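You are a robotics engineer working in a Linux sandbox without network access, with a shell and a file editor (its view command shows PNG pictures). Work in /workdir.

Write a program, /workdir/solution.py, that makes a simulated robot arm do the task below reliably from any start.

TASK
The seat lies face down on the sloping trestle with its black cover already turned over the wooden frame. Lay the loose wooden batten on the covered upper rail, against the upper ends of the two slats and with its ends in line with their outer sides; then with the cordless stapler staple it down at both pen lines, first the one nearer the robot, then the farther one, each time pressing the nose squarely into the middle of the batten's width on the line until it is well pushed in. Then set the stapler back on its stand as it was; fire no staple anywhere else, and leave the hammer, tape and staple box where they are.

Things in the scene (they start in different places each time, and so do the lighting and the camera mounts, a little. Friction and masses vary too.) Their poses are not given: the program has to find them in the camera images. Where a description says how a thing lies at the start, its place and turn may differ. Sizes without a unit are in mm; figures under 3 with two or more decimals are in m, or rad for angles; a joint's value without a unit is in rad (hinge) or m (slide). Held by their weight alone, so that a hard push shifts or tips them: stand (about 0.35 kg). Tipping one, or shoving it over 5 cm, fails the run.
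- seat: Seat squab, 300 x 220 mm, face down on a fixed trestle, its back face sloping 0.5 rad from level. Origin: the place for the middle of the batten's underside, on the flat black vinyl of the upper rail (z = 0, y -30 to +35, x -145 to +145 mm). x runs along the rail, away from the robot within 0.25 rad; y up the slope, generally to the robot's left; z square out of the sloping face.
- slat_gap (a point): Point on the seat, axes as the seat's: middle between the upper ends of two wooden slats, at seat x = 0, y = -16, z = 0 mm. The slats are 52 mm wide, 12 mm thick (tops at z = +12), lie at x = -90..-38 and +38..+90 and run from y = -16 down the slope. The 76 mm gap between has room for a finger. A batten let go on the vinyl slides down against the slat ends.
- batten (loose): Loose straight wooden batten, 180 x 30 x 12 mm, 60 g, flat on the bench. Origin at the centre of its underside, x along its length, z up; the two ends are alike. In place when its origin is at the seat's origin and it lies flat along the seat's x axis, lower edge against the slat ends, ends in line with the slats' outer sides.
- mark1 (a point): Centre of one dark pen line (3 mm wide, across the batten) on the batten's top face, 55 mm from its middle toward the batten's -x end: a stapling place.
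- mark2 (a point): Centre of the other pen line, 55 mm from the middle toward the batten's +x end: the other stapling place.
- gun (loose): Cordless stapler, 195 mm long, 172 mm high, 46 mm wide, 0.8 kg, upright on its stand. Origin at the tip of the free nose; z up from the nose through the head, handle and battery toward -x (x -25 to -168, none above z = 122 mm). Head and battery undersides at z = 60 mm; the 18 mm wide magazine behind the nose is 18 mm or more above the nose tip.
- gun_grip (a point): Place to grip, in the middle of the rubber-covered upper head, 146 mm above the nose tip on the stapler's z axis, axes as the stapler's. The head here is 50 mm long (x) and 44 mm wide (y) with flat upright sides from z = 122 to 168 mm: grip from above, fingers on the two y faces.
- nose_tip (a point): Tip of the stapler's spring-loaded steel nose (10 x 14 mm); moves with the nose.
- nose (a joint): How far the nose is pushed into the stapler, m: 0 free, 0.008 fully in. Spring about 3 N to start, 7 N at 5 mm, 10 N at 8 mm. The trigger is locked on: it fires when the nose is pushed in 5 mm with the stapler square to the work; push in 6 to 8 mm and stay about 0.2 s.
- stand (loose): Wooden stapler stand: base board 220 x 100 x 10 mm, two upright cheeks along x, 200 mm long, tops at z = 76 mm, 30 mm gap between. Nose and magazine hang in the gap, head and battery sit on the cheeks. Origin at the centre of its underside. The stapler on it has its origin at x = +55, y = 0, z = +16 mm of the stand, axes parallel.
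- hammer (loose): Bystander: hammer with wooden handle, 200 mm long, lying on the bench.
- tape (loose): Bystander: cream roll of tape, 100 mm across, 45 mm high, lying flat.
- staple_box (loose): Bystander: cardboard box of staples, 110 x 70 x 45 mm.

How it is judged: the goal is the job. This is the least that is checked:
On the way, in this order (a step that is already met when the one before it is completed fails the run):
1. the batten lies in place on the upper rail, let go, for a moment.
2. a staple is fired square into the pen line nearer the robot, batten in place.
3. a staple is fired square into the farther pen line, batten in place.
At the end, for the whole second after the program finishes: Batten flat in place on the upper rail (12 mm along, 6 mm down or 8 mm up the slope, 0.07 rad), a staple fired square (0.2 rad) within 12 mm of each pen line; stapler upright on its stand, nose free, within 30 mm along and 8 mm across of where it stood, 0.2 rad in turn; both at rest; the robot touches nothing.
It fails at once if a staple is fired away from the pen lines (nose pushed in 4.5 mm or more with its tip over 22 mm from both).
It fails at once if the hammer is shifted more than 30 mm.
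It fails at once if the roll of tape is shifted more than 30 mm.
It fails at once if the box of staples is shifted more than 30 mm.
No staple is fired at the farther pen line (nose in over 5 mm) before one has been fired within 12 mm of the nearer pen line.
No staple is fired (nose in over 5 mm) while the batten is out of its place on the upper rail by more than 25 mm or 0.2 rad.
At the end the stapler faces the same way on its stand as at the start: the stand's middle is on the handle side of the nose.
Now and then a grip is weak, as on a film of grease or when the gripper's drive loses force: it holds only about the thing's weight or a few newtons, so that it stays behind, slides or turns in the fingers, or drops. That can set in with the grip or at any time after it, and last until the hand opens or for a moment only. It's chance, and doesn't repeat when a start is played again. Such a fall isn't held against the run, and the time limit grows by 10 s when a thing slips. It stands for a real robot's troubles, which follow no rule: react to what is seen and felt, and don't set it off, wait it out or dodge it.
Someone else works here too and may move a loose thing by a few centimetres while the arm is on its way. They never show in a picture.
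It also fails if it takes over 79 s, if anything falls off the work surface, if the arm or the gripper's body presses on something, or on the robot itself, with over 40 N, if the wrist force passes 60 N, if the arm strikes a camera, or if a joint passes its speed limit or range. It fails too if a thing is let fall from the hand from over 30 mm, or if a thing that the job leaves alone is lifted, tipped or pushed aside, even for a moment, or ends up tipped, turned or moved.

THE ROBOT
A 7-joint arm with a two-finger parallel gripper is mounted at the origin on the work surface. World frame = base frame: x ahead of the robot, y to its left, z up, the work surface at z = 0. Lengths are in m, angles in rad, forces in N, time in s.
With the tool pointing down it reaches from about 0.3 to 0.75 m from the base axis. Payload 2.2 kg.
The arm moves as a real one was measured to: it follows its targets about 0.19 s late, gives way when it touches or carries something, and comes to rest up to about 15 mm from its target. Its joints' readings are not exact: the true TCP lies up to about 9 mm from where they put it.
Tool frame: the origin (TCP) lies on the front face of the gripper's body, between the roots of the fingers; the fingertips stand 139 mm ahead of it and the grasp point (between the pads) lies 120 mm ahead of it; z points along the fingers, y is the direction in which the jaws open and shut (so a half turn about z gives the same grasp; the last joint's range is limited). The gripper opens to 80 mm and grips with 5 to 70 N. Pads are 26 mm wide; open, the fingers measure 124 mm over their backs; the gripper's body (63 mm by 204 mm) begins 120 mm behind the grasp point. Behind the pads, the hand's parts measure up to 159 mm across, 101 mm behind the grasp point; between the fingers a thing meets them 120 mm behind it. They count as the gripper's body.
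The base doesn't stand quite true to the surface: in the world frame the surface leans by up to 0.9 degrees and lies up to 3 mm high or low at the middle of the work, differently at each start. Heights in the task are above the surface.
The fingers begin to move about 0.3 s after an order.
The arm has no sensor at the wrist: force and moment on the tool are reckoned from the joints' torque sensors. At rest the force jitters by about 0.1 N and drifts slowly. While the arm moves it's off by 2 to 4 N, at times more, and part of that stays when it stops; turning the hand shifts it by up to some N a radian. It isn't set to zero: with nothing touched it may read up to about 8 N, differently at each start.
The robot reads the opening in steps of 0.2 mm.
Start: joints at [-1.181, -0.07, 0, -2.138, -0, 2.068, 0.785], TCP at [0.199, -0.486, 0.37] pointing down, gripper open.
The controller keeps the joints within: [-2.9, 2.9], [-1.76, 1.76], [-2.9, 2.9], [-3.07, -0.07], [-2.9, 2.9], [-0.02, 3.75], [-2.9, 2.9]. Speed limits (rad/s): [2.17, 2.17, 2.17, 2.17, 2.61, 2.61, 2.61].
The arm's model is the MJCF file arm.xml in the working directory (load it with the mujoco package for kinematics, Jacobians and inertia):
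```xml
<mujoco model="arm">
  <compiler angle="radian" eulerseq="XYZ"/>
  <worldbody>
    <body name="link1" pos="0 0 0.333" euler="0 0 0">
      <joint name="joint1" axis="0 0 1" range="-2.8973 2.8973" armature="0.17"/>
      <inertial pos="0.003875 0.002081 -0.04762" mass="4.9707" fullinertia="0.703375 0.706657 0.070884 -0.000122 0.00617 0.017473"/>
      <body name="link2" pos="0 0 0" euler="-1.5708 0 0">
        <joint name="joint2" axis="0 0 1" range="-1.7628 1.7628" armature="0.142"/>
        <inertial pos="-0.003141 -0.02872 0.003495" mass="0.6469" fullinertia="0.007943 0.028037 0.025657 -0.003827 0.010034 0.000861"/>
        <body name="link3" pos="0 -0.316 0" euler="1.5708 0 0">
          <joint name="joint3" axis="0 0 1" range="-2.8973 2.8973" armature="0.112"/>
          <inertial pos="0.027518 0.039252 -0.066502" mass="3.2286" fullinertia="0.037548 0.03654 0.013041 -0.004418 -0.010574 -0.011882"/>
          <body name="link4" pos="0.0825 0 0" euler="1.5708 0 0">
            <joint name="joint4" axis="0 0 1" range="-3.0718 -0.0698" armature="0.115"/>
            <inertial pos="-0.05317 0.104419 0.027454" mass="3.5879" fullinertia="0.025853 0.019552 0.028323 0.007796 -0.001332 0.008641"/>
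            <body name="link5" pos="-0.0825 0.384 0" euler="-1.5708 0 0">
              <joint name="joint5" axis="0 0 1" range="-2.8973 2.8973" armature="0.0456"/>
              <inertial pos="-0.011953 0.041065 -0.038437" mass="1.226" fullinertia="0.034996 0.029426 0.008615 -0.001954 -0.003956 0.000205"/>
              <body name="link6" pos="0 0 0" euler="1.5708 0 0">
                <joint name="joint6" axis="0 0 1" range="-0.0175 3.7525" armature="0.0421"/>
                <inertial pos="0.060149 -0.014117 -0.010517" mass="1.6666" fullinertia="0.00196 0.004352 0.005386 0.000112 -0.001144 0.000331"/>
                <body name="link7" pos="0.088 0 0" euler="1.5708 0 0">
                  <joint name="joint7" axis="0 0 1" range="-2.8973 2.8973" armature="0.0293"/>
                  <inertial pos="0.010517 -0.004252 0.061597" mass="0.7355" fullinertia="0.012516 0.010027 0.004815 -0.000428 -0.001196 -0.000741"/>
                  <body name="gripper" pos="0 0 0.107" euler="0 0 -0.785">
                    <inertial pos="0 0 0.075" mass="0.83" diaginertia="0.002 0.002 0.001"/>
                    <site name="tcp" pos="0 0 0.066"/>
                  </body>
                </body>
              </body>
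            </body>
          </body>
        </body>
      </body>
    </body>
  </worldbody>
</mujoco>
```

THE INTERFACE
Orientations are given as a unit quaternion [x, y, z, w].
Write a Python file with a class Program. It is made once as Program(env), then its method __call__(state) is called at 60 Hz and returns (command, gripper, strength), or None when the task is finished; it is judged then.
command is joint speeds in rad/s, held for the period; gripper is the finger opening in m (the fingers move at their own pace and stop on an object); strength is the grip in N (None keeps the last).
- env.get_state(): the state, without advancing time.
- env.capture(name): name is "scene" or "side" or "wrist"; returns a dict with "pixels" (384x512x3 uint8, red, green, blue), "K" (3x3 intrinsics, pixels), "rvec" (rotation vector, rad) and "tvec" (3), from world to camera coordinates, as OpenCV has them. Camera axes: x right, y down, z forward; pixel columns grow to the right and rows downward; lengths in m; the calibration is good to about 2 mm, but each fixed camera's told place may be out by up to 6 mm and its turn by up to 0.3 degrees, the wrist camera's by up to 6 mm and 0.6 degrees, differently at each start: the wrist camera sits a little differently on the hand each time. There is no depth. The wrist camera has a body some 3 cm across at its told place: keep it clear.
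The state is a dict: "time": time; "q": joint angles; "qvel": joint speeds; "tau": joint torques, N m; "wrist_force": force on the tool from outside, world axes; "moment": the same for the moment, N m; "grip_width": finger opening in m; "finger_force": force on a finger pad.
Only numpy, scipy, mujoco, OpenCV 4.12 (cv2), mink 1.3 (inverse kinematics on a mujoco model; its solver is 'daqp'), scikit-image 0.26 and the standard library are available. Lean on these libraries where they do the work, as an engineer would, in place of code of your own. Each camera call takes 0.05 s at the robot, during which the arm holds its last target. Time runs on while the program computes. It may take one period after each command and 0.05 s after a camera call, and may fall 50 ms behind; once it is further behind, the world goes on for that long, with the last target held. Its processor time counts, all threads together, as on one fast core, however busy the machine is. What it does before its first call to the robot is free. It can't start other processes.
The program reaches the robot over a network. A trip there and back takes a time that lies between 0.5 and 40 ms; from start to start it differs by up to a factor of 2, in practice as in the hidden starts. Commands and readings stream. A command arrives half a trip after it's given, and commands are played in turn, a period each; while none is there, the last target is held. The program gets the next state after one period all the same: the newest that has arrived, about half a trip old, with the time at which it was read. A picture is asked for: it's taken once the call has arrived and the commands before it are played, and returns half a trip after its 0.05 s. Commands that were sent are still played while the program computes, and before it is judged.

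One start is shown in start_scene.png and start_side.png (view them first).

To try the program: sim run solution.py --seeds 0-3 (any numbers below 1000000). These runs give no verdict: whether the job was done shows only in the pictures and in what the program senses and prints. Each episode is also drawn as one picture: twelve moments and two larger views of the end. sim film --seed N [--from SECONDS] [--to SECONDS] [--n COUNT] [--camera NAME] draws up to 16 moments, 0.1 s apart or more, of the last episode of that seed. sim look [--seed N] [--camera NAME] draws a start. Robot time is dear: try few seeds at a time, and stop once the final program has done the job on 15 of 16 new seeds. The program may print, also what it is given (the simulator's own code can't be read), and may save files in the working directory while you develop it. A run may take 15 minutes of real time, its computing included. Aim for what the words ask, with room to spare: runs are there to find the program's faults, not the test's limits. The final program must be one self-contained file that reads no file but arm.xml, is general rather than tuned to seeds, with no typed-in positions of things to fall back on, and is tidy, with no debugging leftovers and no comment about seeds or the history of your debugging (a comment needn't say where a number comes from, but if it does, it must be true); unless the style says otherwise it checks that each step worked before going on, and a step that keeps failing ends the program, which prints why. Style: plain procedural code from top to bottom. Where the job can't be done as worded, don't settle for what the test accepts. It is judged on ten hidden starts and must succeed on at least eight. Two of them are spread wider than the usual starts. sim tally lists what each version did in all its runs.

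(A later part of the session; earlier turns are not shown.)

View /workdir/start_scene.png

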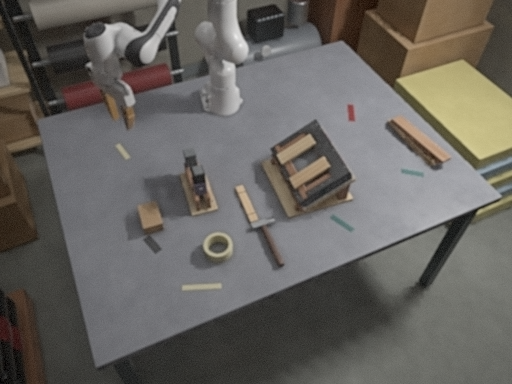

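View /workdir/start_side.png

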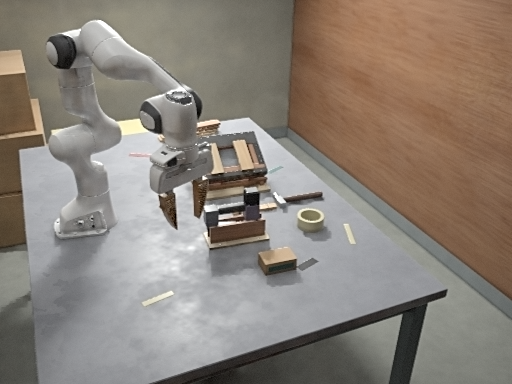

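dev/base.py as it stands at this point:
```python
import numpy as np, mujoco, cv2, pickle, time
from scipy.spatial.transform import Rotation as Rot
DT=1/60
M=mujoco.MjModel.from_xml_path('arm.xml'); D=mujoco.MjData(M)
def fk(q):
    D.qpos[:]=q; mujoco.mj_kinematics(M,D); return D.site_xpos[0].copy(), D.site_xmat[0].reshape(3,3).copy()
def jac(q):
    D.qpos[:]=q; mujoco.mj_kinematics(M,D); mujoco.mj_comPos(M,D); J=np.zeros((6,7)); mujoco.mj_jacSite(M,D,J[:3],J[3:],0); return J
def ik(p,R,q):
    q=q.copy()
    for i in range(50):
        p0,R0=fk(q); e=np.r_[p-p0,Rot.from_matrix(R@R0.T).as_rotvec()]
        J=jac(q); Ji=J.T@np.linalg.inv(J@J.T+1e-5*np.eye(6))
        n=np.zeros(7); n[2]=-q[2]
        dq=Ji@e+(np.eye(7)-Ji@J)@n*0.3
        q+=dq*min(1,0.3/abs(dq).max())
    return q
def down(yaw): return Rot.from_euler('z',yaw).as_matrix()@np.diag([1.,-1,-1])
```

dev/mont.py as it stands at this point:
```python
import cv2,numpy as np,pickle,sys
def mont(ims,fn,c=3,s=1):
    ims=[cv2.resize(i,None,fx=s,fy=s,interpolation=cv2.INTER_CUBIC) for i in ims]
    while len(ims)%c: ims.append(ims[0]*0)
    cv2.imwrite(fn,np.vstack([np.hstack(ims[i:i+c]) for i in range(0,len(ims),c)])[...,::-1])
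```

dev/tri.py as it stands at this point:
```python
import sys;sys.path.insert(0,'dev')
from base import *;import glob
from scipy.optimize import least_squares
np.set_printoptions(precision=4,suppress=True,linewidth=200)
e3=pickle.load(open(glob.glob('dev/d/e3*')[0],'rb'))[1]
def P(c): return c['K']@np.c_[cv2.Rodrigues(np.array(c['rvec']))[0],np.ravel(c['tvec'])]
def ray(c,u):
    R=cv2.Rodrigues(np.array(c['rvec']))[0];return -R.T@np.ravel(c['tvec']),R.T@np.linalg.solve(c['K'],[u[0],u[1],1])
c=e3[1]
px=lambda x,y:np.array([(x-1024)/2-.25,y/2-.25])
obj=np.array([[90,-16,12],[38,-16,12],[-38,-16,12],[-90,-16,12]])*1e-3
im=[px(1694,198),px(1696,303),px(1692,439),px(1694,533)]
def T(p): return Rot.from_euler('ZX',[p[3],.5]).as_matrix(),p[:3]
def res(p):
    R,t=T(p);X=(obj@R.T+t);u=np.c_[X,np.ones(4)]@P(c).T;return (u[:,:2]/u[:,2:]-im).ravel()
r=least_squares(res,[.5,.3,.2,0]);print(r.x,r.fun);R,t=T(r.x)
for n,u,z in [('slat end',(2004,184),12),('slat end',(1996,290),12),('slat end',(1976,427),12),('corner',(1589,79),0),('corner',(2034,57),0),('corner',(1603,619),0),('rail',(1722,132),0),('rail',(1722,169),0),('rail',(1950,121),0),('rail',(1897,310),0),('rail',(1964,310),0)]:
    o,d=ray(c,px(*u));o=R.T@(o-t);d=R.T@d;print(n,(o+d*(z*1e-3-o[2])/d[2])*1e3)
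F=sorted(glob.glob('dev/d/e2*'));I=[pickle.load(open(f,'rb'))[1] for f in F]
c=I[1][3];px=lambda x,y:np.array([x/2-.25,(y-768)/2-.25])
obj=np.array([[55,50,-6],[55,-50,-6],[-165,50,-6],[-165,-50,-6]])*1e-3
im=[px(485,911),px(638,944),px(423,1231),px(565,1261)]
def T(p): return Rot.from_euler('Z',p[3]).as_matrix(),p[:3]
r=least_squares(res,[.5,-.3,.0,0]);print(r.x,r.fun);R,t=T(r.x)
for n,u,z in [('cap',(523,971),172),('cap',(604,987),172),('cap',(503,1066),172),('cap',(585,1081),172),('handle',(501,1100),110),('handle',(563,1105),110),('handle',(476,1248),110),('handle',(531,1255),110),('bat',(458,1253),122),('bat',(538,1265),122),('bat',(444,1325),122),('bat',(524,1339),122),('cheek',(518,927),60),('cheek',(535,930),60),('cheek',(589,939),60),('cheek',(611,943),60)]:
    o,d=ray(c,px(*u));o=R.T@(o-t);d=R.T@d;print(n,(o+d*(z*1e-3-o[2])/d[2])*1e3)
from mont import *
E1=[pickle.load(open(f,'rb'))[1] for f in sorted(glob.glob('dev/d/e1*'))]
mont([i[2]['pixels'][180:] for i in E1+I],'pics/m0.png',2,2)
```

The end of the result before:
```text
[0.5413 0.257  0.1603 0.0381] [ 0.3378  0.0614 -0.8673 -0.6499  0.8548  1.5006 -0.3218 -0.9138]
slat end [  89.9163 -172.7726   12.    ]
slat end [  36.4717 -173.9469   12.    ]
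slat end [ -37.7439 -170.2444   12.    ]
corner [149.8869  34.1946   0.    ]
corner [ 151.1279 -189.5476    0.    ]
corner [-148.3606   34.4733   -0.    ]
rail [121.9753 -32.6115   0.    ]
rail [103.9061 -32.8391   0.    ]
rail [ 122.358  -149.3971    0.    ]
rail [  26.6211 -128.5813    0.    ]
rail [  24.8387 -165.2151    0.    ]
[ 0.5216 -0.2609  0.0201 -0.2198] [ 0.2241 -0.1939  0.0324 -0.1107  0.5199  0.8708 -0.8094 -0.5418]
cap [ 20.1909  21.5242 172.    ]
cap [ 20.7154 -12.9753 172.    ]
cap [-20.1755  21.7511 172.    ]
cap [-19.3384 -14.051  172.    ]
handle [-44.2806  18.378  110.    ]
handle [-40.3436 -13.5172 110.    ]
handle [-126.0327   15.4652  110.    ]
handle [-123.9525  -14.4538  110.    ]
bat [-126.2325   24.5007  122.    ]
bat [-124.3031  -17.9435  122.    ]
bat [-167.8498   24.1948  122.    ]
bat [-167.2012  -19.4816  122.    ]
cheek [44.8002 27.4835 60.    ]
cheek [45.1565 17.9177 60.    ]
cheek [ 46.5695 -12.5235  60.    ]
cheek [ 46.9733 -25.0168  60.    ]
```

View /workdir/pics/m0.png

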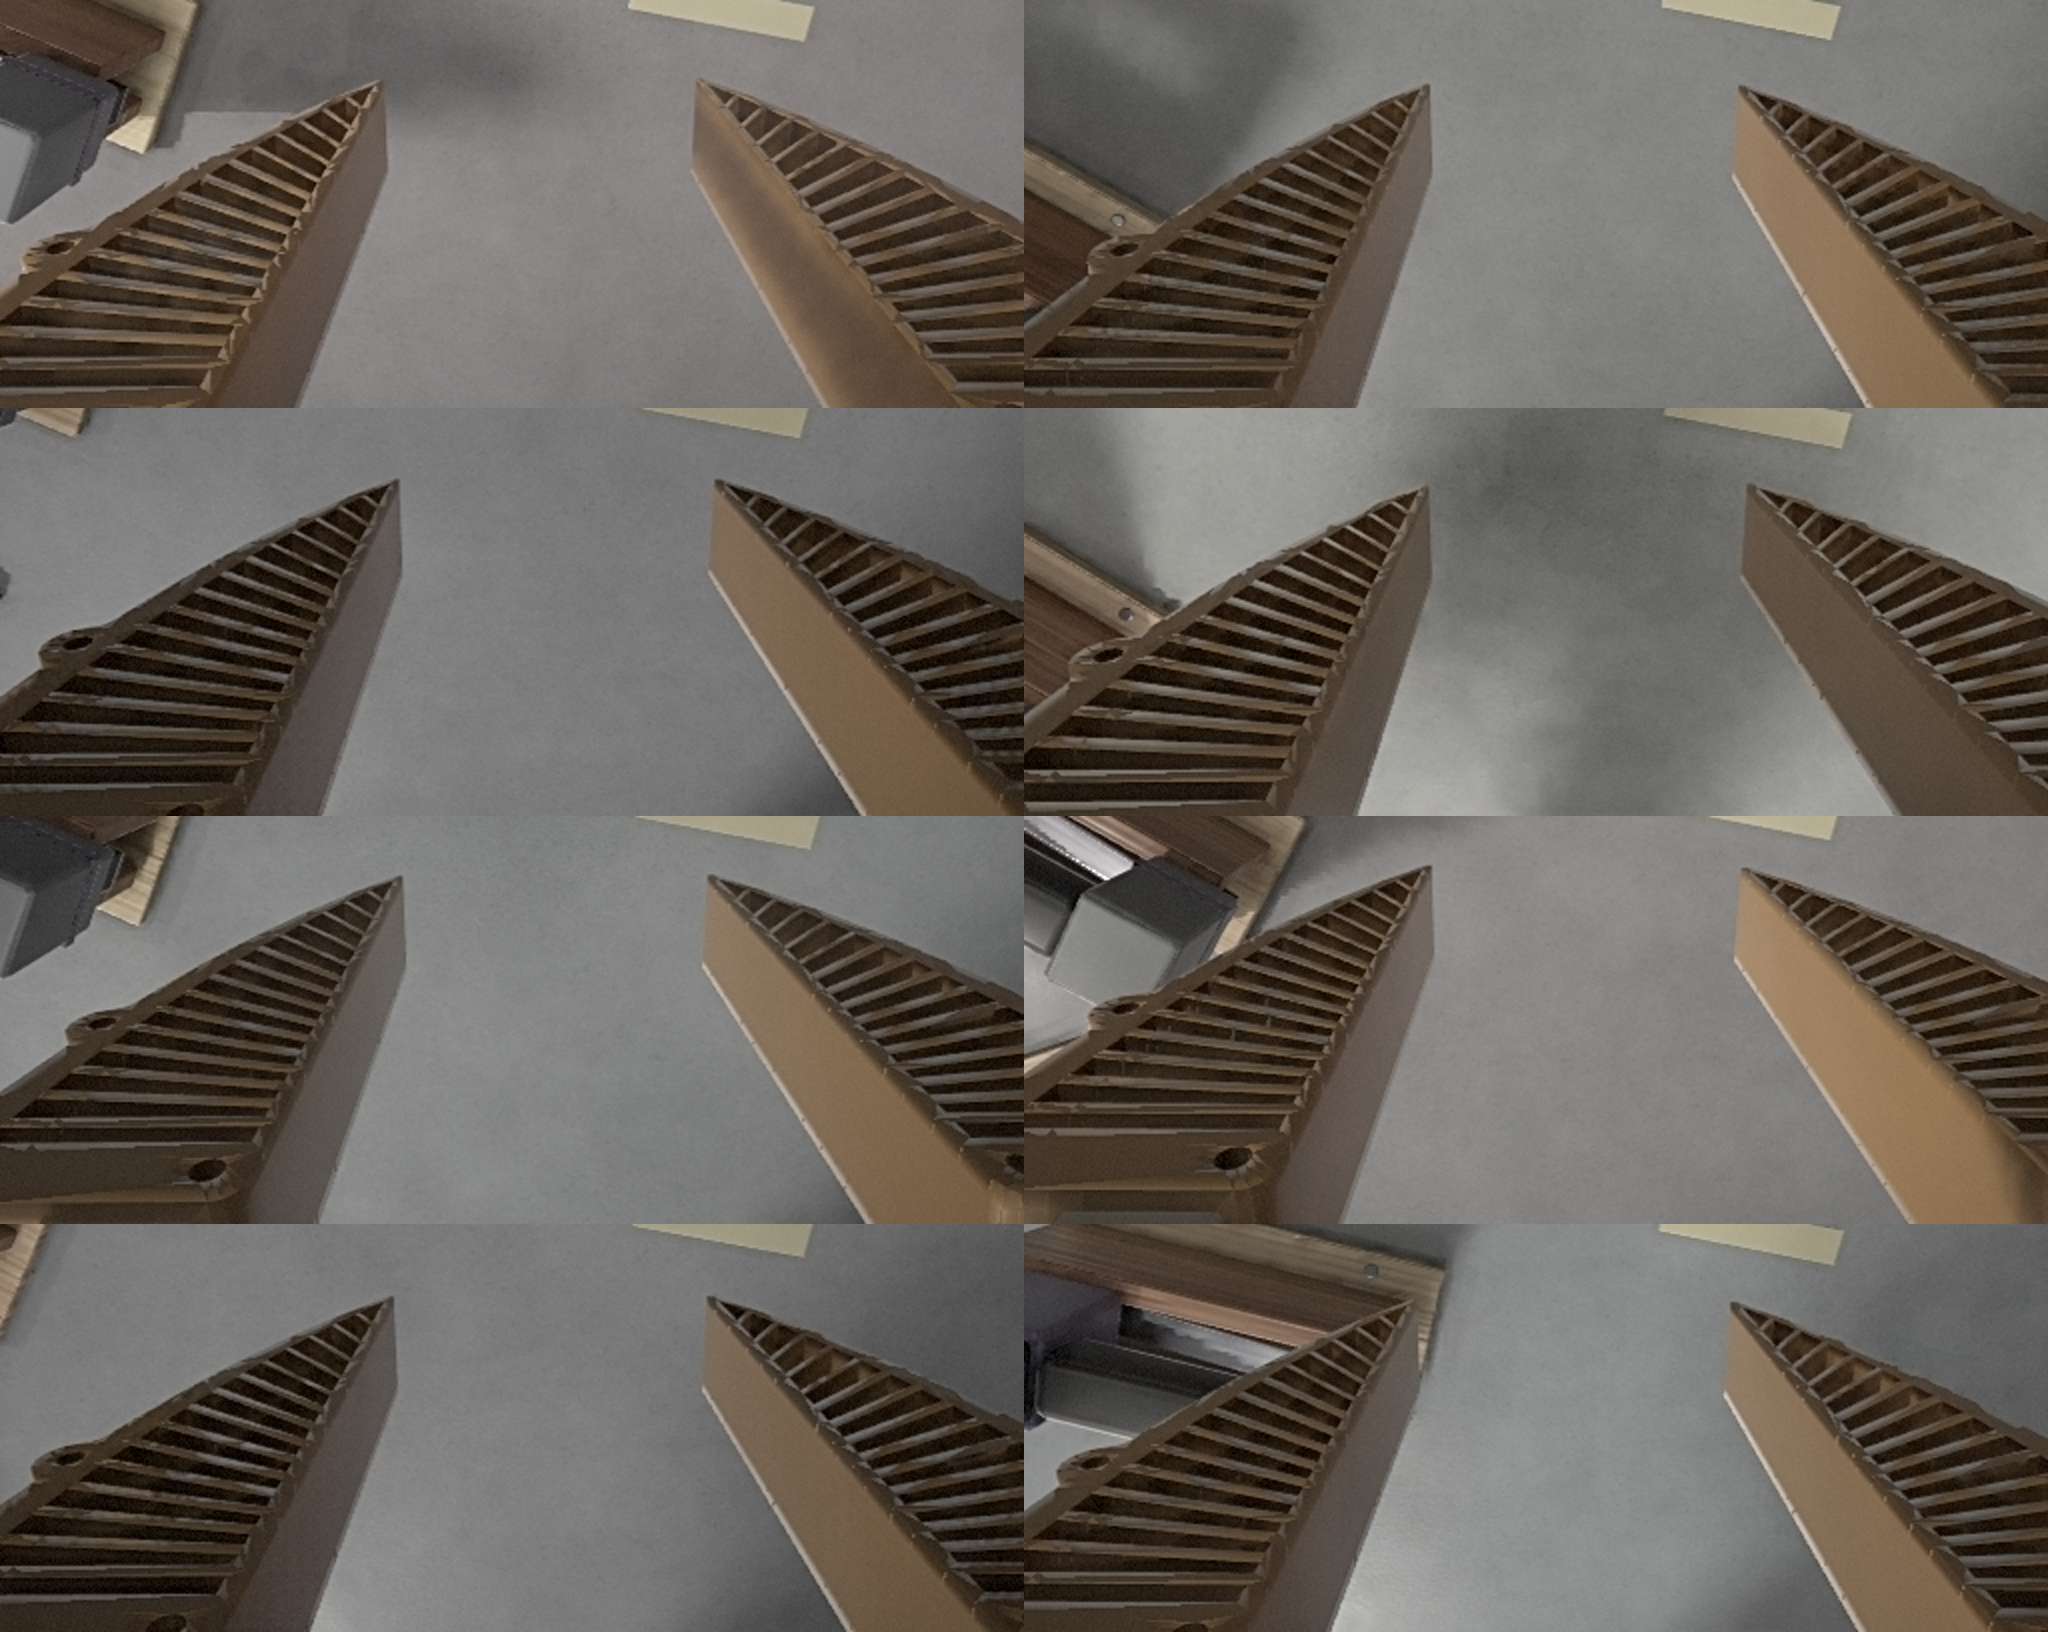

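```bash
cd /workdir; cat > dev/p1.py <<'E'
"""Lay a batten on a seat's upper rail, staple it at both pen lines, put the stapler back.

Poses are 4x4 matrices; units are m, rad, N and s. Every step that takes robot time is a
generator that yields one command per control period. job() at the end is the whole task.
"""
import itertools
from collections import deque
from types import SimpleNamespace

import cv2
import mink
import mujoco
import numpy as np
from scipy.interpolate import CubicSpline
from scipy.optimize import least_squares
from scipy.spatial.transform import Rotation

cv2.setNumThreads(1)


class Failed(Exception):
    """The job can't go on; the message says why."""


# ---------------------------------------------------------------- geometry

def pose(x=0.0, y=0.0, z=0.0, rx=0.0, ry=0.0, rz=0.0):
    T = np.eye(4)
    T[:3, :3] = cv2.Rodrigues(np.array([rx, ry, rz], float))[0]
    T[:3, 3] = x, y, z
    return T


def coords(T):
    """The six arguments of pose() that give T."""
    return np.r_[T[:3, 3], Rotation.from_matrix(T[:3, :3]).as_rotvec()]


inv = np.linalg.inv


def apply(T, points):
    return points @ T[:3, :3].T + T[:3, 3]


def heading(T):
    return np.arctan2(T[1, 0], T[0, 0])


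def box(x0, x1, y0, y1, z0, z1):
    """Lowest and highest corner of a box whose limits are given in mm."""
    return np.array([[x0, y0, z0], [x1, y1, z1]]) / 1000


def corners(b):
    return np.array(list(itertools.product(*b.T)))


def face_points(b, axis, side, spacing):
    """A grid of points over one face of a box."""
    counts = np.maximum(np.round((b[1] - b[0]) / spacing), 1).astype(int)
    ticks = [lo + (np.arange(n) + 0.5) / n * (hi - lo) for lo, hi, n in zip(*b, counts)]
    ticks[axis] = [b[side, axis]]
    return np.stack(np.meshgrid(*ticks), -1).reshape(-1, 3)


def hidden(points, eye, boxes):
    """Which points have one of the boxes between them and the eye."""
    rays = points - eye + 1e-9
    blocked = np.zeros(len(points), bool)
    for b in boxes:
        t0, t1 = (b[0] - eye) / rays, (b[1] - eye) / rays
        enter, leave = np.minimum(t0, t1).max(1), np.maximum(t0, t1).min(1)
        blocked |= (enter < leave - 1e-4) & (enter < 0.995)
    return blocked


# ---------------------------------------------------------------- the things, as boxes
# paint: (box, woodiness, darkness, weight) for the coarse search, None meaning "either".
# outlines: (box, kind of edge) for the fine fit. solid: what hides things or is in the way.

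SLOPE = 0.5
SEAT_HEIGHT = 0.16
MARK_X = 0.055
BATTEN_TOP = 0.012
GUN_ON_STAND = pose(x=0.055, z=0.016)
TIP_Z = 0.139
HAND_DOWN = pose(rx=np.pi)
GUN_GRASP = pose(z=0.146) @ HAND_DOWN @ pose(z=-0.120)

PLANK = box(-90, 90, -15, 15, 0, 12)
BATTEN = SimpleNamespace(
    name="batten", solid=[PLANK], outlines=[(PLANK, "wood")], spacing=0.008,
    lines=[np.array([[x, -0.012, BATTEN_TOP], [x, 0.012, BATTEN_TOP]]) for x in (-MARK_X, MARK_X)],
    paint=[(box(-88, 88, -11, 11, 12, 12), 1, 0, 3),
           (box(-90, 90, 24, 32, 6, 6), 0, None, 1), (box(-90, 90, -32, -24, 6, 6), 0, None, 1),
           (box(98, 106, -15, 15, 6, 6), 0, None, 0.5), (box(-106, -98, -15, 15, 6, 6), 0, None, 0.5)])

SLATS = [box(-90, -38, -172, -16, 0, 12), box(38, 90, -172, -16, 0, 12)]
SEAT = SimpleNamespace(
    name="seat", solid=SLATS, outlines=[(b, "light") for b in SLATS], lines=[], spacing=0.012,
    paint=[(SLATS[0], 1, 0, 1), (SLATS[1], 1, 0, 1),
           (box(-145, 145, 17, 33, 0, 0), 0, 1, 1), (box(-90, 90, -12, 10, 0, 0), 0, 1, 0.5),
           (box(-32, 32, -115, -20, 0, 0), 0, None, 0.5),
           (box(127, 147, -150, 15, 0, 0), 0, 1, 0.5), (box(-147, -127, -150, 15, 0, 0), 0, 1, 0.5)])
SEAT_BULK = box(-160, 160, -200, 45, -150, 12)

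CAP = box(-20.5, 20.5, -17.5, 17.5, 171, 172)
UPPER_HEAD = box(-25, 25, -22, 22, 122, 168)
LOWER_HEAD = box(-25, 25, -23, 23, 60, 122)
HANDLE = box(-126, -25, -15, 15, 95, 118)
BATTERY = box(-168, -126, -23, 23, 60, 122)
GUN = SimpleNamespace(
    name="stapler", solid=[CAP, UPPER_HEAD, LOWER_HEAD, HANDLE, BATTERY], lines=[], spacing=0.007,
    outlines=[(CAP, "light"), (UPPER_HEAD, "any"), (LOWER_HEAD, "any"), (HANDLE, "any"), (BATTERY, "any")],
    paint=[(CAP, 0, 0, 1), (UPPER_HEAD, 0, 1, 1), (LOWER_HEAD, 0, None, 0.5), (HANDLE, 0, 1, 1),
           (BATTERY, 0, None, 0.5)])

BOARD = box(-110, 110, -50, 50, 0, 10)
CHEEKS = [box(-100, 100, 15, 27, 10, 76), box(-100, 100, -27, -15, 10, 76)]
STAND = SimpleNamespace(
    name="stand", solid=[BOARD] + CHEEKS, outlines=[(BOARD, "wood")], lines=[], spacing=0.01,
    paint=[(box(-108, 108, 29, 48, 10, 10), 1, None, 1), (box(-108, 108, -48, -29, 10, 10), 1, None, 1),
           (CHEEKS[0], 1, None, 0.5), (CHEEKS[1], 1, None, 0.5),
           (box(-110, 110, 58, 68, 5, 5), 0, None, 0.7), (box(-110, 110, -68, -58, 5, 5), 0, None, 0.7),
           (box(118, 128, -50, 50, 5, 5), 0, None, 0.7), (box(-128, -118, -50, 50, 5, 5), 0, None, 0.3)])

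LOADED_STAND = SimpleNamespace(
    name="stapler's stand", lines=[], spacing=0.01,
    solid=STAND.solid + [apply(GUN_ON_STAND, b) for b in GUN.solid],
    outlines=STAND.outlines + [(apply(GUN_ON_STAND, CAP), "light")],
    paint=STAND.paint + [(apply(GUN_ON_STAND, b), *rest) for b, *rest in GUN.paint])


def finger_wedge(width, side):
    """Corners of one finger in the tool frame."""
    profile = [(0, TIP_Z), (0.002, TIP_Z), (0, 0.03), (0.034, 0.03)]
    return np.array([[x, side * (width / 2 + y), z] for y, z in profile for x in (-0.013, 0.013)])


# ---------------------------------------------------------------- vision

def make_view(pixels, K, camera):
    """A picture with its camera pose and maps (0 to 1) of how wooden and how dark it looks."""
    rgb = pixels.astype(np.float32)
    sample = rgb[::8, ::8].reshape(-1, 3) + 1
    grey = sample[np.ptp(sample, axis=1) < 0.16 * sample.max(1)]
    bench = np.percentile(grey if len(grey) > 50 else sample, 70, axis=0)
    rgb = cv2.GaussianBlur(rgb * (128 / bench).astype(np.float32), (0, 0), 0.7)
    red, green, blue = cv2.split(rgb)
    light = (red + green + blue) / 3
    wood = np.clip(((red - blue) / (light + 20) - 0.06) / 0.14, 0, 1)
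    wood *= np.clip(((red - green) / (light + 20) - 0.005) / 0.04, 0, 1)
    dark = np.clip((90 - light) / 30, 0, 1)
    return SimpleNamespace(rgb=rgb, wood=wood, dark=dark, K=K, camera=camera,
                           free=np.ones(light.shape, np.uint8))


def to_pixels(view, points):
    """Pixels of points that are given in the camera frame."""
    return points[..., :2] / np.maximum(points[..., 2:], 0.01) * np.diag(view.K)[:2] + view.K[:2, 2]


def mask_out(view, points):
    """Mark the convex hull of world points as a part of the picture not to be used."""
    hull = cv2.convexHull(to_pixels(view, apply(inv(view.camera), points)).round().astype(np.int32))
    cv2.fillConvexPoly(view.free, hull, 0)
    cv2.polylines(view.free, [hull], True, 0, 7)


def sample(image, pixels):
    pixels = pixels.astype(np.float32)
    return cv2.remap(image, pixels[..., 0], pixels[..., 1], cv2.INTER_LINEAR)


def search(view, thing, guess, shifts, turns):
    """Best match (pose, score up to 1) among turns of guess about its z and shifts in its frame."""
    channels = [np.where(view.free, m - 0.5, 0).astype(np.float32) for m in (view.wood, view.dark)]
    maps = cv2.merge(channels)
    seen_from = inv(view.camera) @ guess
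    offsets = (shifts @ seen_from[:3, :3].T).astype(np.float32)
    points, weights = painted_points(thing, inv(seen_from)[:3, 3])
    best = -np.inf, None
    for turn in turns:
        turned = apply(seen_from @ pose(rz=turn), points).astype(np.float32)
        scores = sample(maps, to_pixels(view, turned + offsets[:, None])).reshape(len(shifts), -1) @ weights
        i = scores.argmax()
        if scores[i] > best[0]:
            best = scores[i], guess @ pose(*shifts[i], rz=turn)
    return best[1], best[0]


def painted_points(thing, eye):
    """Visible points of a thing and the weight of the wood map and the dark map at each."""
    points, weights = [], []
    for b, wood, dark, weight in thing.paint:
        faces = [(axis, int(eye[axis] > b[1, axis])) for axis in range(3)
                 if not b[0, axis] <= eye[axis] <= b[1, axis] and (axis == 2 or b[1, 2] > b[0, 2])]
        p = np.vstack([face_points(b, axis, side, thing.spacing) for axis, side in faces])
        p = p[~hidden(p, eye, thing.solid)]
        p = p[np.linspace(0, len(p) - 1, min(len(p), 24)).astype(int)]
        signs = [2 * wood - 1, 0 if dark is None else dark - 0.5]
        points.append(p)
        weights.append(np.tile(signs, (len(p), 1)) * weight / max(len(p), 6))
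    weights = np.vstack(weights).ravel()
    return np.vstack(points), (2 * weights / np.abs(weights).sum()).astype(np.float32)


def grid(half_x, half_y, step):
    xs, ys = (np.arange(-int(h / step), int(h / step) + 1) * step for h in (half_x, half_y))
    return np.stack(np.meshgrid(xs, ys, [0.0]), -1).reshape(-1, 3)


def search_near(view, thing, guess, reach, turn):
    """Coarse, then finer search within reach and turn of guess."""
    found, _ = search(view, thing, guess, grid(reach, reach, 0.008), np.linspace(-turn, turn, 2 * int(turn / 0.1) + 1))
    return search(view, thing, found, grid(0.008, 0.008, 0.002), np.linspace(-0.09, 0.09, 7))


def outline_edges(thing, eye):
    """Silhouette edges of a thing's boxes and its pen lines: (start, end, a point inside, kind)."""
    edges = [(a, b, a + [0.01, 0, 0], "line") for a, b in thing.lines]
    for b, kind in thing.outlines:
        facing = np.array([eye < b[0], eye > b[1]])
        for along, i, j in itertools.product(range(3), (0, 1), (0, 1)):
            u, v = (along + 1) % 3, (along + 2) % 3
            if facing[i, u] != facing[j, v] and b[1, along] - b[0, along] > 0.015:
                ends = b.copy()
                ends[:, u], ends[:, v] = b[i, u], b[j, v]
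                ends[:, along] += 0.003, -0.003
                edges.append((*ends, b.mean(0), kind))
    return edges


def edge_points(view, edges, solid, T):
    """Points every few pixels along the usable edges, with outward image normals and kinds."""
    seen_from = inv(view.camera) @ T
    points, normals, kinds = [], [], []
    for a, b, inside, kind in edges:
        pa, pb, pin = to_pixels(view, apply(seen_from, np.array([a, b, inside])))
        length = np.linalg.norm(pb - pa) + 1e-9
        n = int(np.clip(length / 4, 2, 40))
        normal = np.array([pb[1] - pa[1], pa[0] - pb[0]]) / length
        points.append(np.linspace(a, b, n))
        normals.append(np.tile(normal * np.sign(normal @ (pa - pin)), (n, 1)))
        kinds += [kind] * n
    points, normals, kinds = np.vstack(points), np.vstack(normals), np.array(kinds)
    pixels = to_pixels(view, apply(seen_from, points))
    usable = np.all((pixels > 4) & (pixels < np.array(view.free.shape[::-1]) - 5), axis=1)
    usable &= (sample(view.free, pixels[None])[0] > 0) & ~hidden(points, inv(seen_from)[:3, 3], solid)
    return points[usable], pixels[usable], normals[usable], kinds[usable]


def edge_response(view, pixels, normals, kinds, reach):
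    """How much the picture looks like each point's kind of edge, at -reach..reach pixels outward."""
    steps = np.arange(-reach - 2, reach + 3)
    line = pixels[:, None] + steps[:, None] * normals[:, None]
    along = normals[:, None, ::-1] * [1.5, -1.5]
    rgb = (sample(view.rgb, line - along) + sample(view.rgb, line) + sample(view.rgb, line + along)) / 3
    light = rgb.mean(2)
    fall = rgb[:, 1:-3] - rgb[:, 3:-1]
    warm = fall[..., 0] - fall[..., 2]
    responses = {"wood": 2 * warm + 0.15 * fall.mean(2), "light": fall.mean(2),
                 "any": np.hypot(fall.mean(2), 2 * warm),
                 "line": np.minimum(light[:, :-4], light[:, 4:]) - light[:, 2:-2]}
    return np.select([kinds[:, None] == k for k in responses], list(responses.values()))


def fit_edges(view, edges, solid, guess, sigma, reaches=(8, 4, 3)):
    """Refine a pose on the picture's edges; sigma is how far each of its coords may be off.

    Returns the pose, the share of the usable edge points that were found where it puts them,
    and the same for the pen lines alone.
    """
    sigma, seen_from = np.array(sigma), inv(view.camera) @ guess
    x = np.zeros(6)
    for reach in reaches:
        points, pixels, normals, kinds = edge_points(view, edges, solid, guess @ pose(*x * sigma))
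        if len(points) < 15:
            return guess, 0.0, 0.0
        response = edge_response(view, pixels, normals, kinds, reach)
        offsets = np.arange(-reach, reach + 1)
        peak = (response * np.exp(-0.5 * (offsets / reach) ** 2))[:, 1:-1].argmax(1) + 1
        before, top, after = (response[np.arange(len(peak)), peak + d] for d in (-1, 0, 1))
        shift = np.clip(0.5 * (before - after) / np.minimum(before - 2 * top + after, -1e-3), -1, 1)
        found = pixels + normals * (offsets[peak] + shift)[:, None]
        weight = np.clip(top / 15, 0, 1)

        def misses(x):
            moved = to_pixels(view, apply(seen_from @ pose(*x * sigma), points))
            return ((moved - found) * normals).sum(1)

        scale = reach / 4
        x = least_squares(lambda x: np.r_[weight * scale * np.arcsinh(misses(x) / scale), 1.5 * x],
                          x, method="lm", ftol=1e-3).x
    good = (np.abs(misses(x)) < 1.3) & (top > 6)
    lines = good[kinds == "line"]
    return guess @ pose(*x * sigma), good.mean(), lines.mean() if len(lines) else 0.0


def fit(view, thing, guess, sigma, reaches=(8, 4, 3)):
    eye = (inv(guess) @ view.camera)[:3, 3]
    return fit_edges(view, outline_edges(thing, eye), thing.solid, guess, sigma, reaches)


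def finger_edges(width):
    edges = []
    for side in (-1, 1):
        y = side * width / 2
        inside = np.array([0, y + side * 0.005, 0.1])
        for a, b in [((0.012, y, TIP_Z), (-0.012, y, TIP_Z)),
                     ((-0.013, y, TIP_Z - 0.002), (-0.013, y, 0.06)),
                     ((0.013, y + side * OUT[0], 0.135), (0.013, y + side * OUT[1], 0.095))]:
            edges.append((np.array(a), np.array(b), inside, "any"))
    return edges


OUT = [0.003, 0.015]


def fit_fingers(view, tool, width):
    """Where the hand appears to be in a wrist picture, and the share of its edges found."""
    edges = finger_edges(width)
    points, pixels, normals, kinds = edge_points(view, edges, [], tool)
    reach = 40
    response = np.minimum(edge_response(view, pixels, normals, kinds, reach), 25).astype(np.float32)
    response = cv2.GaussianBlur(response, (7, 1), 1.5)
    shifts = np.array(list(itertools.product(np.arange(-0.009, 0.0091, 0.0015), repeat=3)))
    moved = to_pixels(view, apply(inv(view.camera) @ tool, points + shifts[:, None]))
    column = np.clip(((moved - pixels) * normals).sum(2).round().astype(int) + reach, 0, 2 * reach)
    shift = shifts[response[np.arange(len(points)), column].sum(1).argmax()]
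    pivot = pose(*(inv(tool) @ view.camera)[:3, 3])
    about_camera = [(a - pivot[:3, 3], b - pivot[:3, 3], c - pivot[:3, 3], k) for a, b, c, k in edges]
    found, share, _ = fit_edges(view, about_camera, [], tool @ pose(*shift) @ pivot, [0.004] * 3 + [0.005] * 3, (5, 3, 3))
    return found @ inv(pivot), share
E
cat > dev/vt.py <<'E'
import sys;sys.path.insert(0,'dev')
import glob,pickle,time
from p1 import *
import p1
from base import fk
from mont import mont
np.set_printoptions(precision=4,suppress=True,linewidth=200)
I=[pickle.load(open(f,'rb'))[1] for f in sorted(glob.glob('dev/d/e[12]*'))]
def V(c):
    return make_view(c['pixels'],np.array(c['K']),inv(pose(*np.ravel(c['tvec']),*np.ravel(c['rvec']))))
def tool(c):
    p,R=fk(c['q']);T=np.eye(4);T[:3,:3]=R;T[:3,3]=p;return T
def draw(im,v,edges,solid,T,col=(0,255,0),s=1):
    for p in edge_points(v,edges,solid,T)[1]: cv2.circle(im,tuple((((p+.5)*s-.5)*16).round().astype(int)),10,col,-1,cv2.LINE_AA,4)
def drawt(im,v,th,T,**k): draw(im,v,outline_edges(th,(inv(T)@v.camera)[:3,3]),th.solid,T,**k)
E
cat > dev/t1.py <<'E'
from vt import *
for out in ([.003,.015],[.003,.014],[.003,.016],[.002,.015],[.002,.014],[.002,.013]):
  p1.OUT[:]=out;A=[];S=[];X=[]
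  for ims in I:
    for c in ims[2:6]:
        v=V(c);t=time.time();T,s=fit_fingers(v,tool(c),.0802);S.append(s);x=coords(inv(T)@v.camera@inv(inv(tool(c))@v.camera));X.append(np.r_[(inv(T)@v.camera-inv(tool(c))@v.camera)[:3,3],x[3:],(inv(tool(c))@T@[0,0,.139,1])[:3]-[0,0,.139]]*1e3)
        if out==[.003,.015]: print(X[-1].round(1),round(s,2),round(time.time()-t,3))
    im=cv2.resize(c['pixels'],None,fx=2,fy=2);draw(im,v,finger_edges(.0802),[],T,s=2);A.append(im[360:])
  print(out,np.mean(S),np.mean(X,0).round(1),np.std(X,0).round(1))
  if out==[.003,.015]: mont(A,'pics/m0.png',2)
E
PYTHONPATH=dev python dev/t1.py
```

View /workdir/pics/m0.png

```text
Traceback (most recent call last):
  File "/workdir/dev/t1.py", line 1, in <module>
    from vt import *
  File "/workdir/dev/vt.py", line 3, in <module>
    from p1 import *
  File "/workdir/dev/p1.py", line 10, in <module>
    import cv2
ModuleNotFoundError: No module named 'cv2'
```

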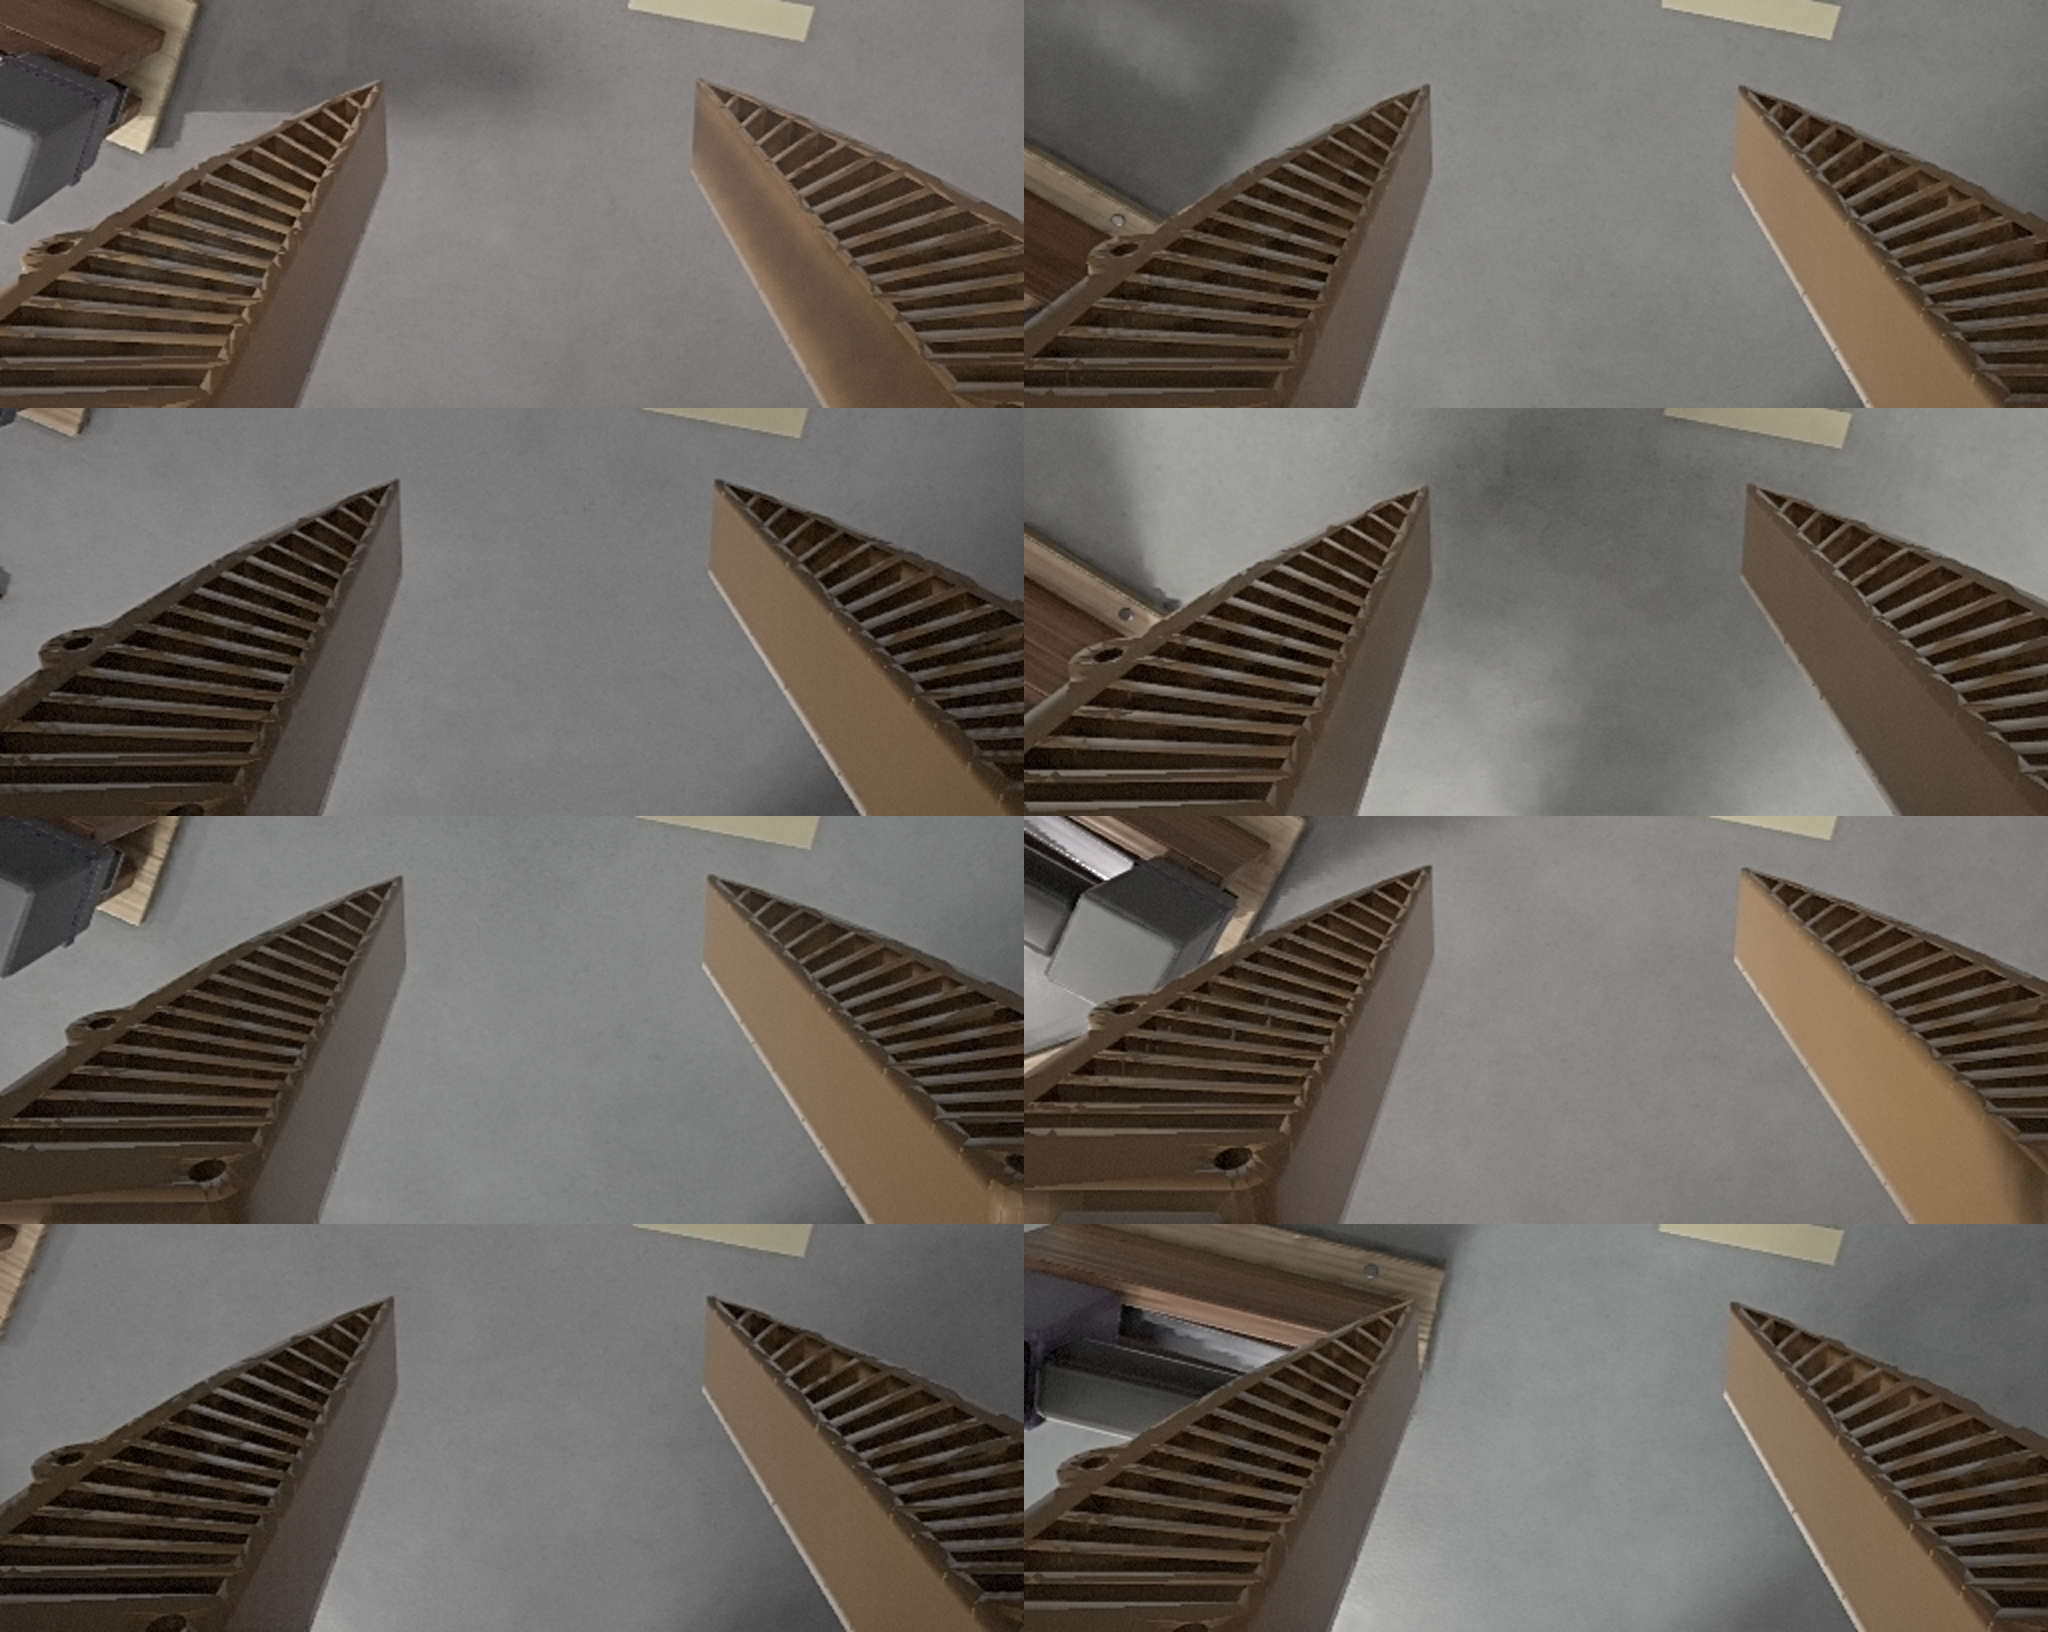

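```bash
cd /workdir; python dev/t1.py
```

```text
[ 0.8  3.4  2.5 -3.6  2.1  0.9 -1.2 -4.  -2.6] 0.86 0.04
[ 1.3  4.   1.1 -1.3  1.7  2.  -1.6 -4.1 -1.2] 0.88 0.026
[ 1.2  3.8  1.1 -2.   2.8  2.  -1.7 -4.1 -1.3] 0.87 0.024
[ 1.3  3.9  1.  -1.7  2.3  1.5 -1.7 -4.1 -1.1] 0.89 0.027
[ 3.1 -0.9  0.8  1.6 -0.7 -2.  -3.   1.1 -0.8] 0.84 0.027
[ 3.3 -0.7 -0.2  2.9  1.1 -2.7 -3.6  1.1  0.1] 0.78 0.025
[ 3.3 -0.8 -0.5  2.6  0.9 -3.4 -3.5  1.   0.4] 0.84 0.025
[ 3.2 -0.7 -0.5  3.1  0.7 -2.4 -3.4  1.1  0.4] 0.84 0.024
[-1.8 -1.   4.  -4.9  1.1  0.7  1.6  0.2 -4. ] 0.84 0.03
[-1.4 -0.9  2.9 -3.8  2.3  0.5  0.9  0.2 -3.1] 0.82 0.023
[-1.5 -1.1  2.8 -4.2  3.  -1.6  0.9  0.2 -2.9] 0.87 0.023
[-1.2 -0.9  2.7 -4.4  1.3  1.4  1.   0.2 -2.8] 0.83 0.025
[-1.  -2.6  6.1 -4.6  0.7  2.   0.9  1.9 -6.1] 0.82 0.028
[ 0.7 -2.2  4.6 -2.2 -1.  -0.  -0.6  1.8 -4.5] 0.8 0.028
[ 0.6 -2.2  4.6 -2.1 -0.6 -0.7 -0.5  1.8 -4.5] 0.79 0.026
[ 0.6 -2.2  4.6 -2.2 -0.5 -0.5 -0.5  1.8 -4.5] 0.81 0.028
[-2.9 -0.7 -3.3 -3.4  1.3  2.4  2.7  0.2  3.3] 0.85 0.029
[-2.6 -0.9 -4.3 -3.2  2.5  0.2  2.1  0.3  4.2] 0.82 0.025
[-2.6 -1.  -4.4 -3.9  3.   0.7  2.1  0.3  4.3] 0.84 0.025
[-2.6 -0.9 -4.7 -3.6  2.3  0.1  2.2  0.3  4.6] 0.84 0.026
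[-5.8 -1.9 -0.9 -0.7  2.2 -3.5  5.3  1.5  0.8] 0.8 0.028
[-4.9 -1.6 -2.3  0.7  0.8 -2.1  4.7  1.6  2.3] 0.82 0.025
[-4.9 -1.4 -2.1  1.2 -0.  -1.1  4.9  1.6  2.1] 0.84 0.025
[-4.9 -1.6 -2.6  1.1 -0.5 -1.9  5.   1.7  2.7] 0.86 0.026
[ 0.1  1.5  2.7  0.3 -0.9 -1.2  0.1 -1.5 -2.6] 0.78 0.03
[-0.9  1.1  1.9 -1.   1.5  0.3  0.6 -1.3 -2. ] 0.85 0.026
[-0.8  1.1  2.  -1.1  1.6  0.6  0.6 -1.3 -2.1] 0.85 0.027
[-0.9  1.2  1.8 -0.7  1.7  0.4  0.6 -1.3 -1.9] 0.84 0.027
[ 0.2  2.   3.1  1.8 -0.2 -1.5 -0.2 -1.8 -3.1] 0.86 0.029
[ 1.8  2.5  0.1  3.5 -0.5 -2.8 -1.7 -2.  -0.1] 0.81 0.025
[ 1.5  2.6  1.4  5.1  0.4 -4.4 -1.6 -2.  -1.5] 0.82 0.026
[ 1.6  2.5  1.5  4.7  0.2 -4.  -1.6 -1.9 -1.6] 0.84 0.026
[0.003, 0.015] 0.8366110549745693 [-0.5  0.1  0.9 -0.8  1.  -0.6  0.3 -0.3 -0.9] [2.5 2.  2.8 2.8 1.2 1.9 2.4 1.9 2.8]
[0.003, 0.014] 0.8279323847869197 [-0.5  0.1  0.8 -0.8  0.8 -0.1  0.4 -0.3 -0.9] [2.5 2.  2.8 2.8 1.1 2.1 2.4 1.9 2.8]
[0.003, 0.016] 0.8568505560505213 [-0.5  0.1  0.9 -0.8  1.2 -0.7  0.3 -0.3 -1. ] [2.5 2.  2.7 2.9 1.3 2.  2.4 1.9 2.7]
[0.002, 0.015] 0.8415319266737005 [-0.5  0.1  0.7 -0.8  0.8 -0.5  0.4 -0.3 -0.8] [2.5 2.  2.8 2.8 1.4 1.9 2.5 1.9 2.7]
[0.002, 0.014] 0.8377646309629804 [-0.5  0.2  0.7 -0.7  0.6  0.   0.4 -0.3 -0.8] [2.5 2.  2.8 2.8 1.3 2.1 2.5 1.9 2.7]
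[0.002, 0.013] 0.8293111447828607 [-0.5  0.2  0.8 -0.8  0.5  0.3  0.4 -0.3 -0.9] [2.4 1.9 2.8 2.7 1.4 2.1 2.5 1.9 2.8]
```

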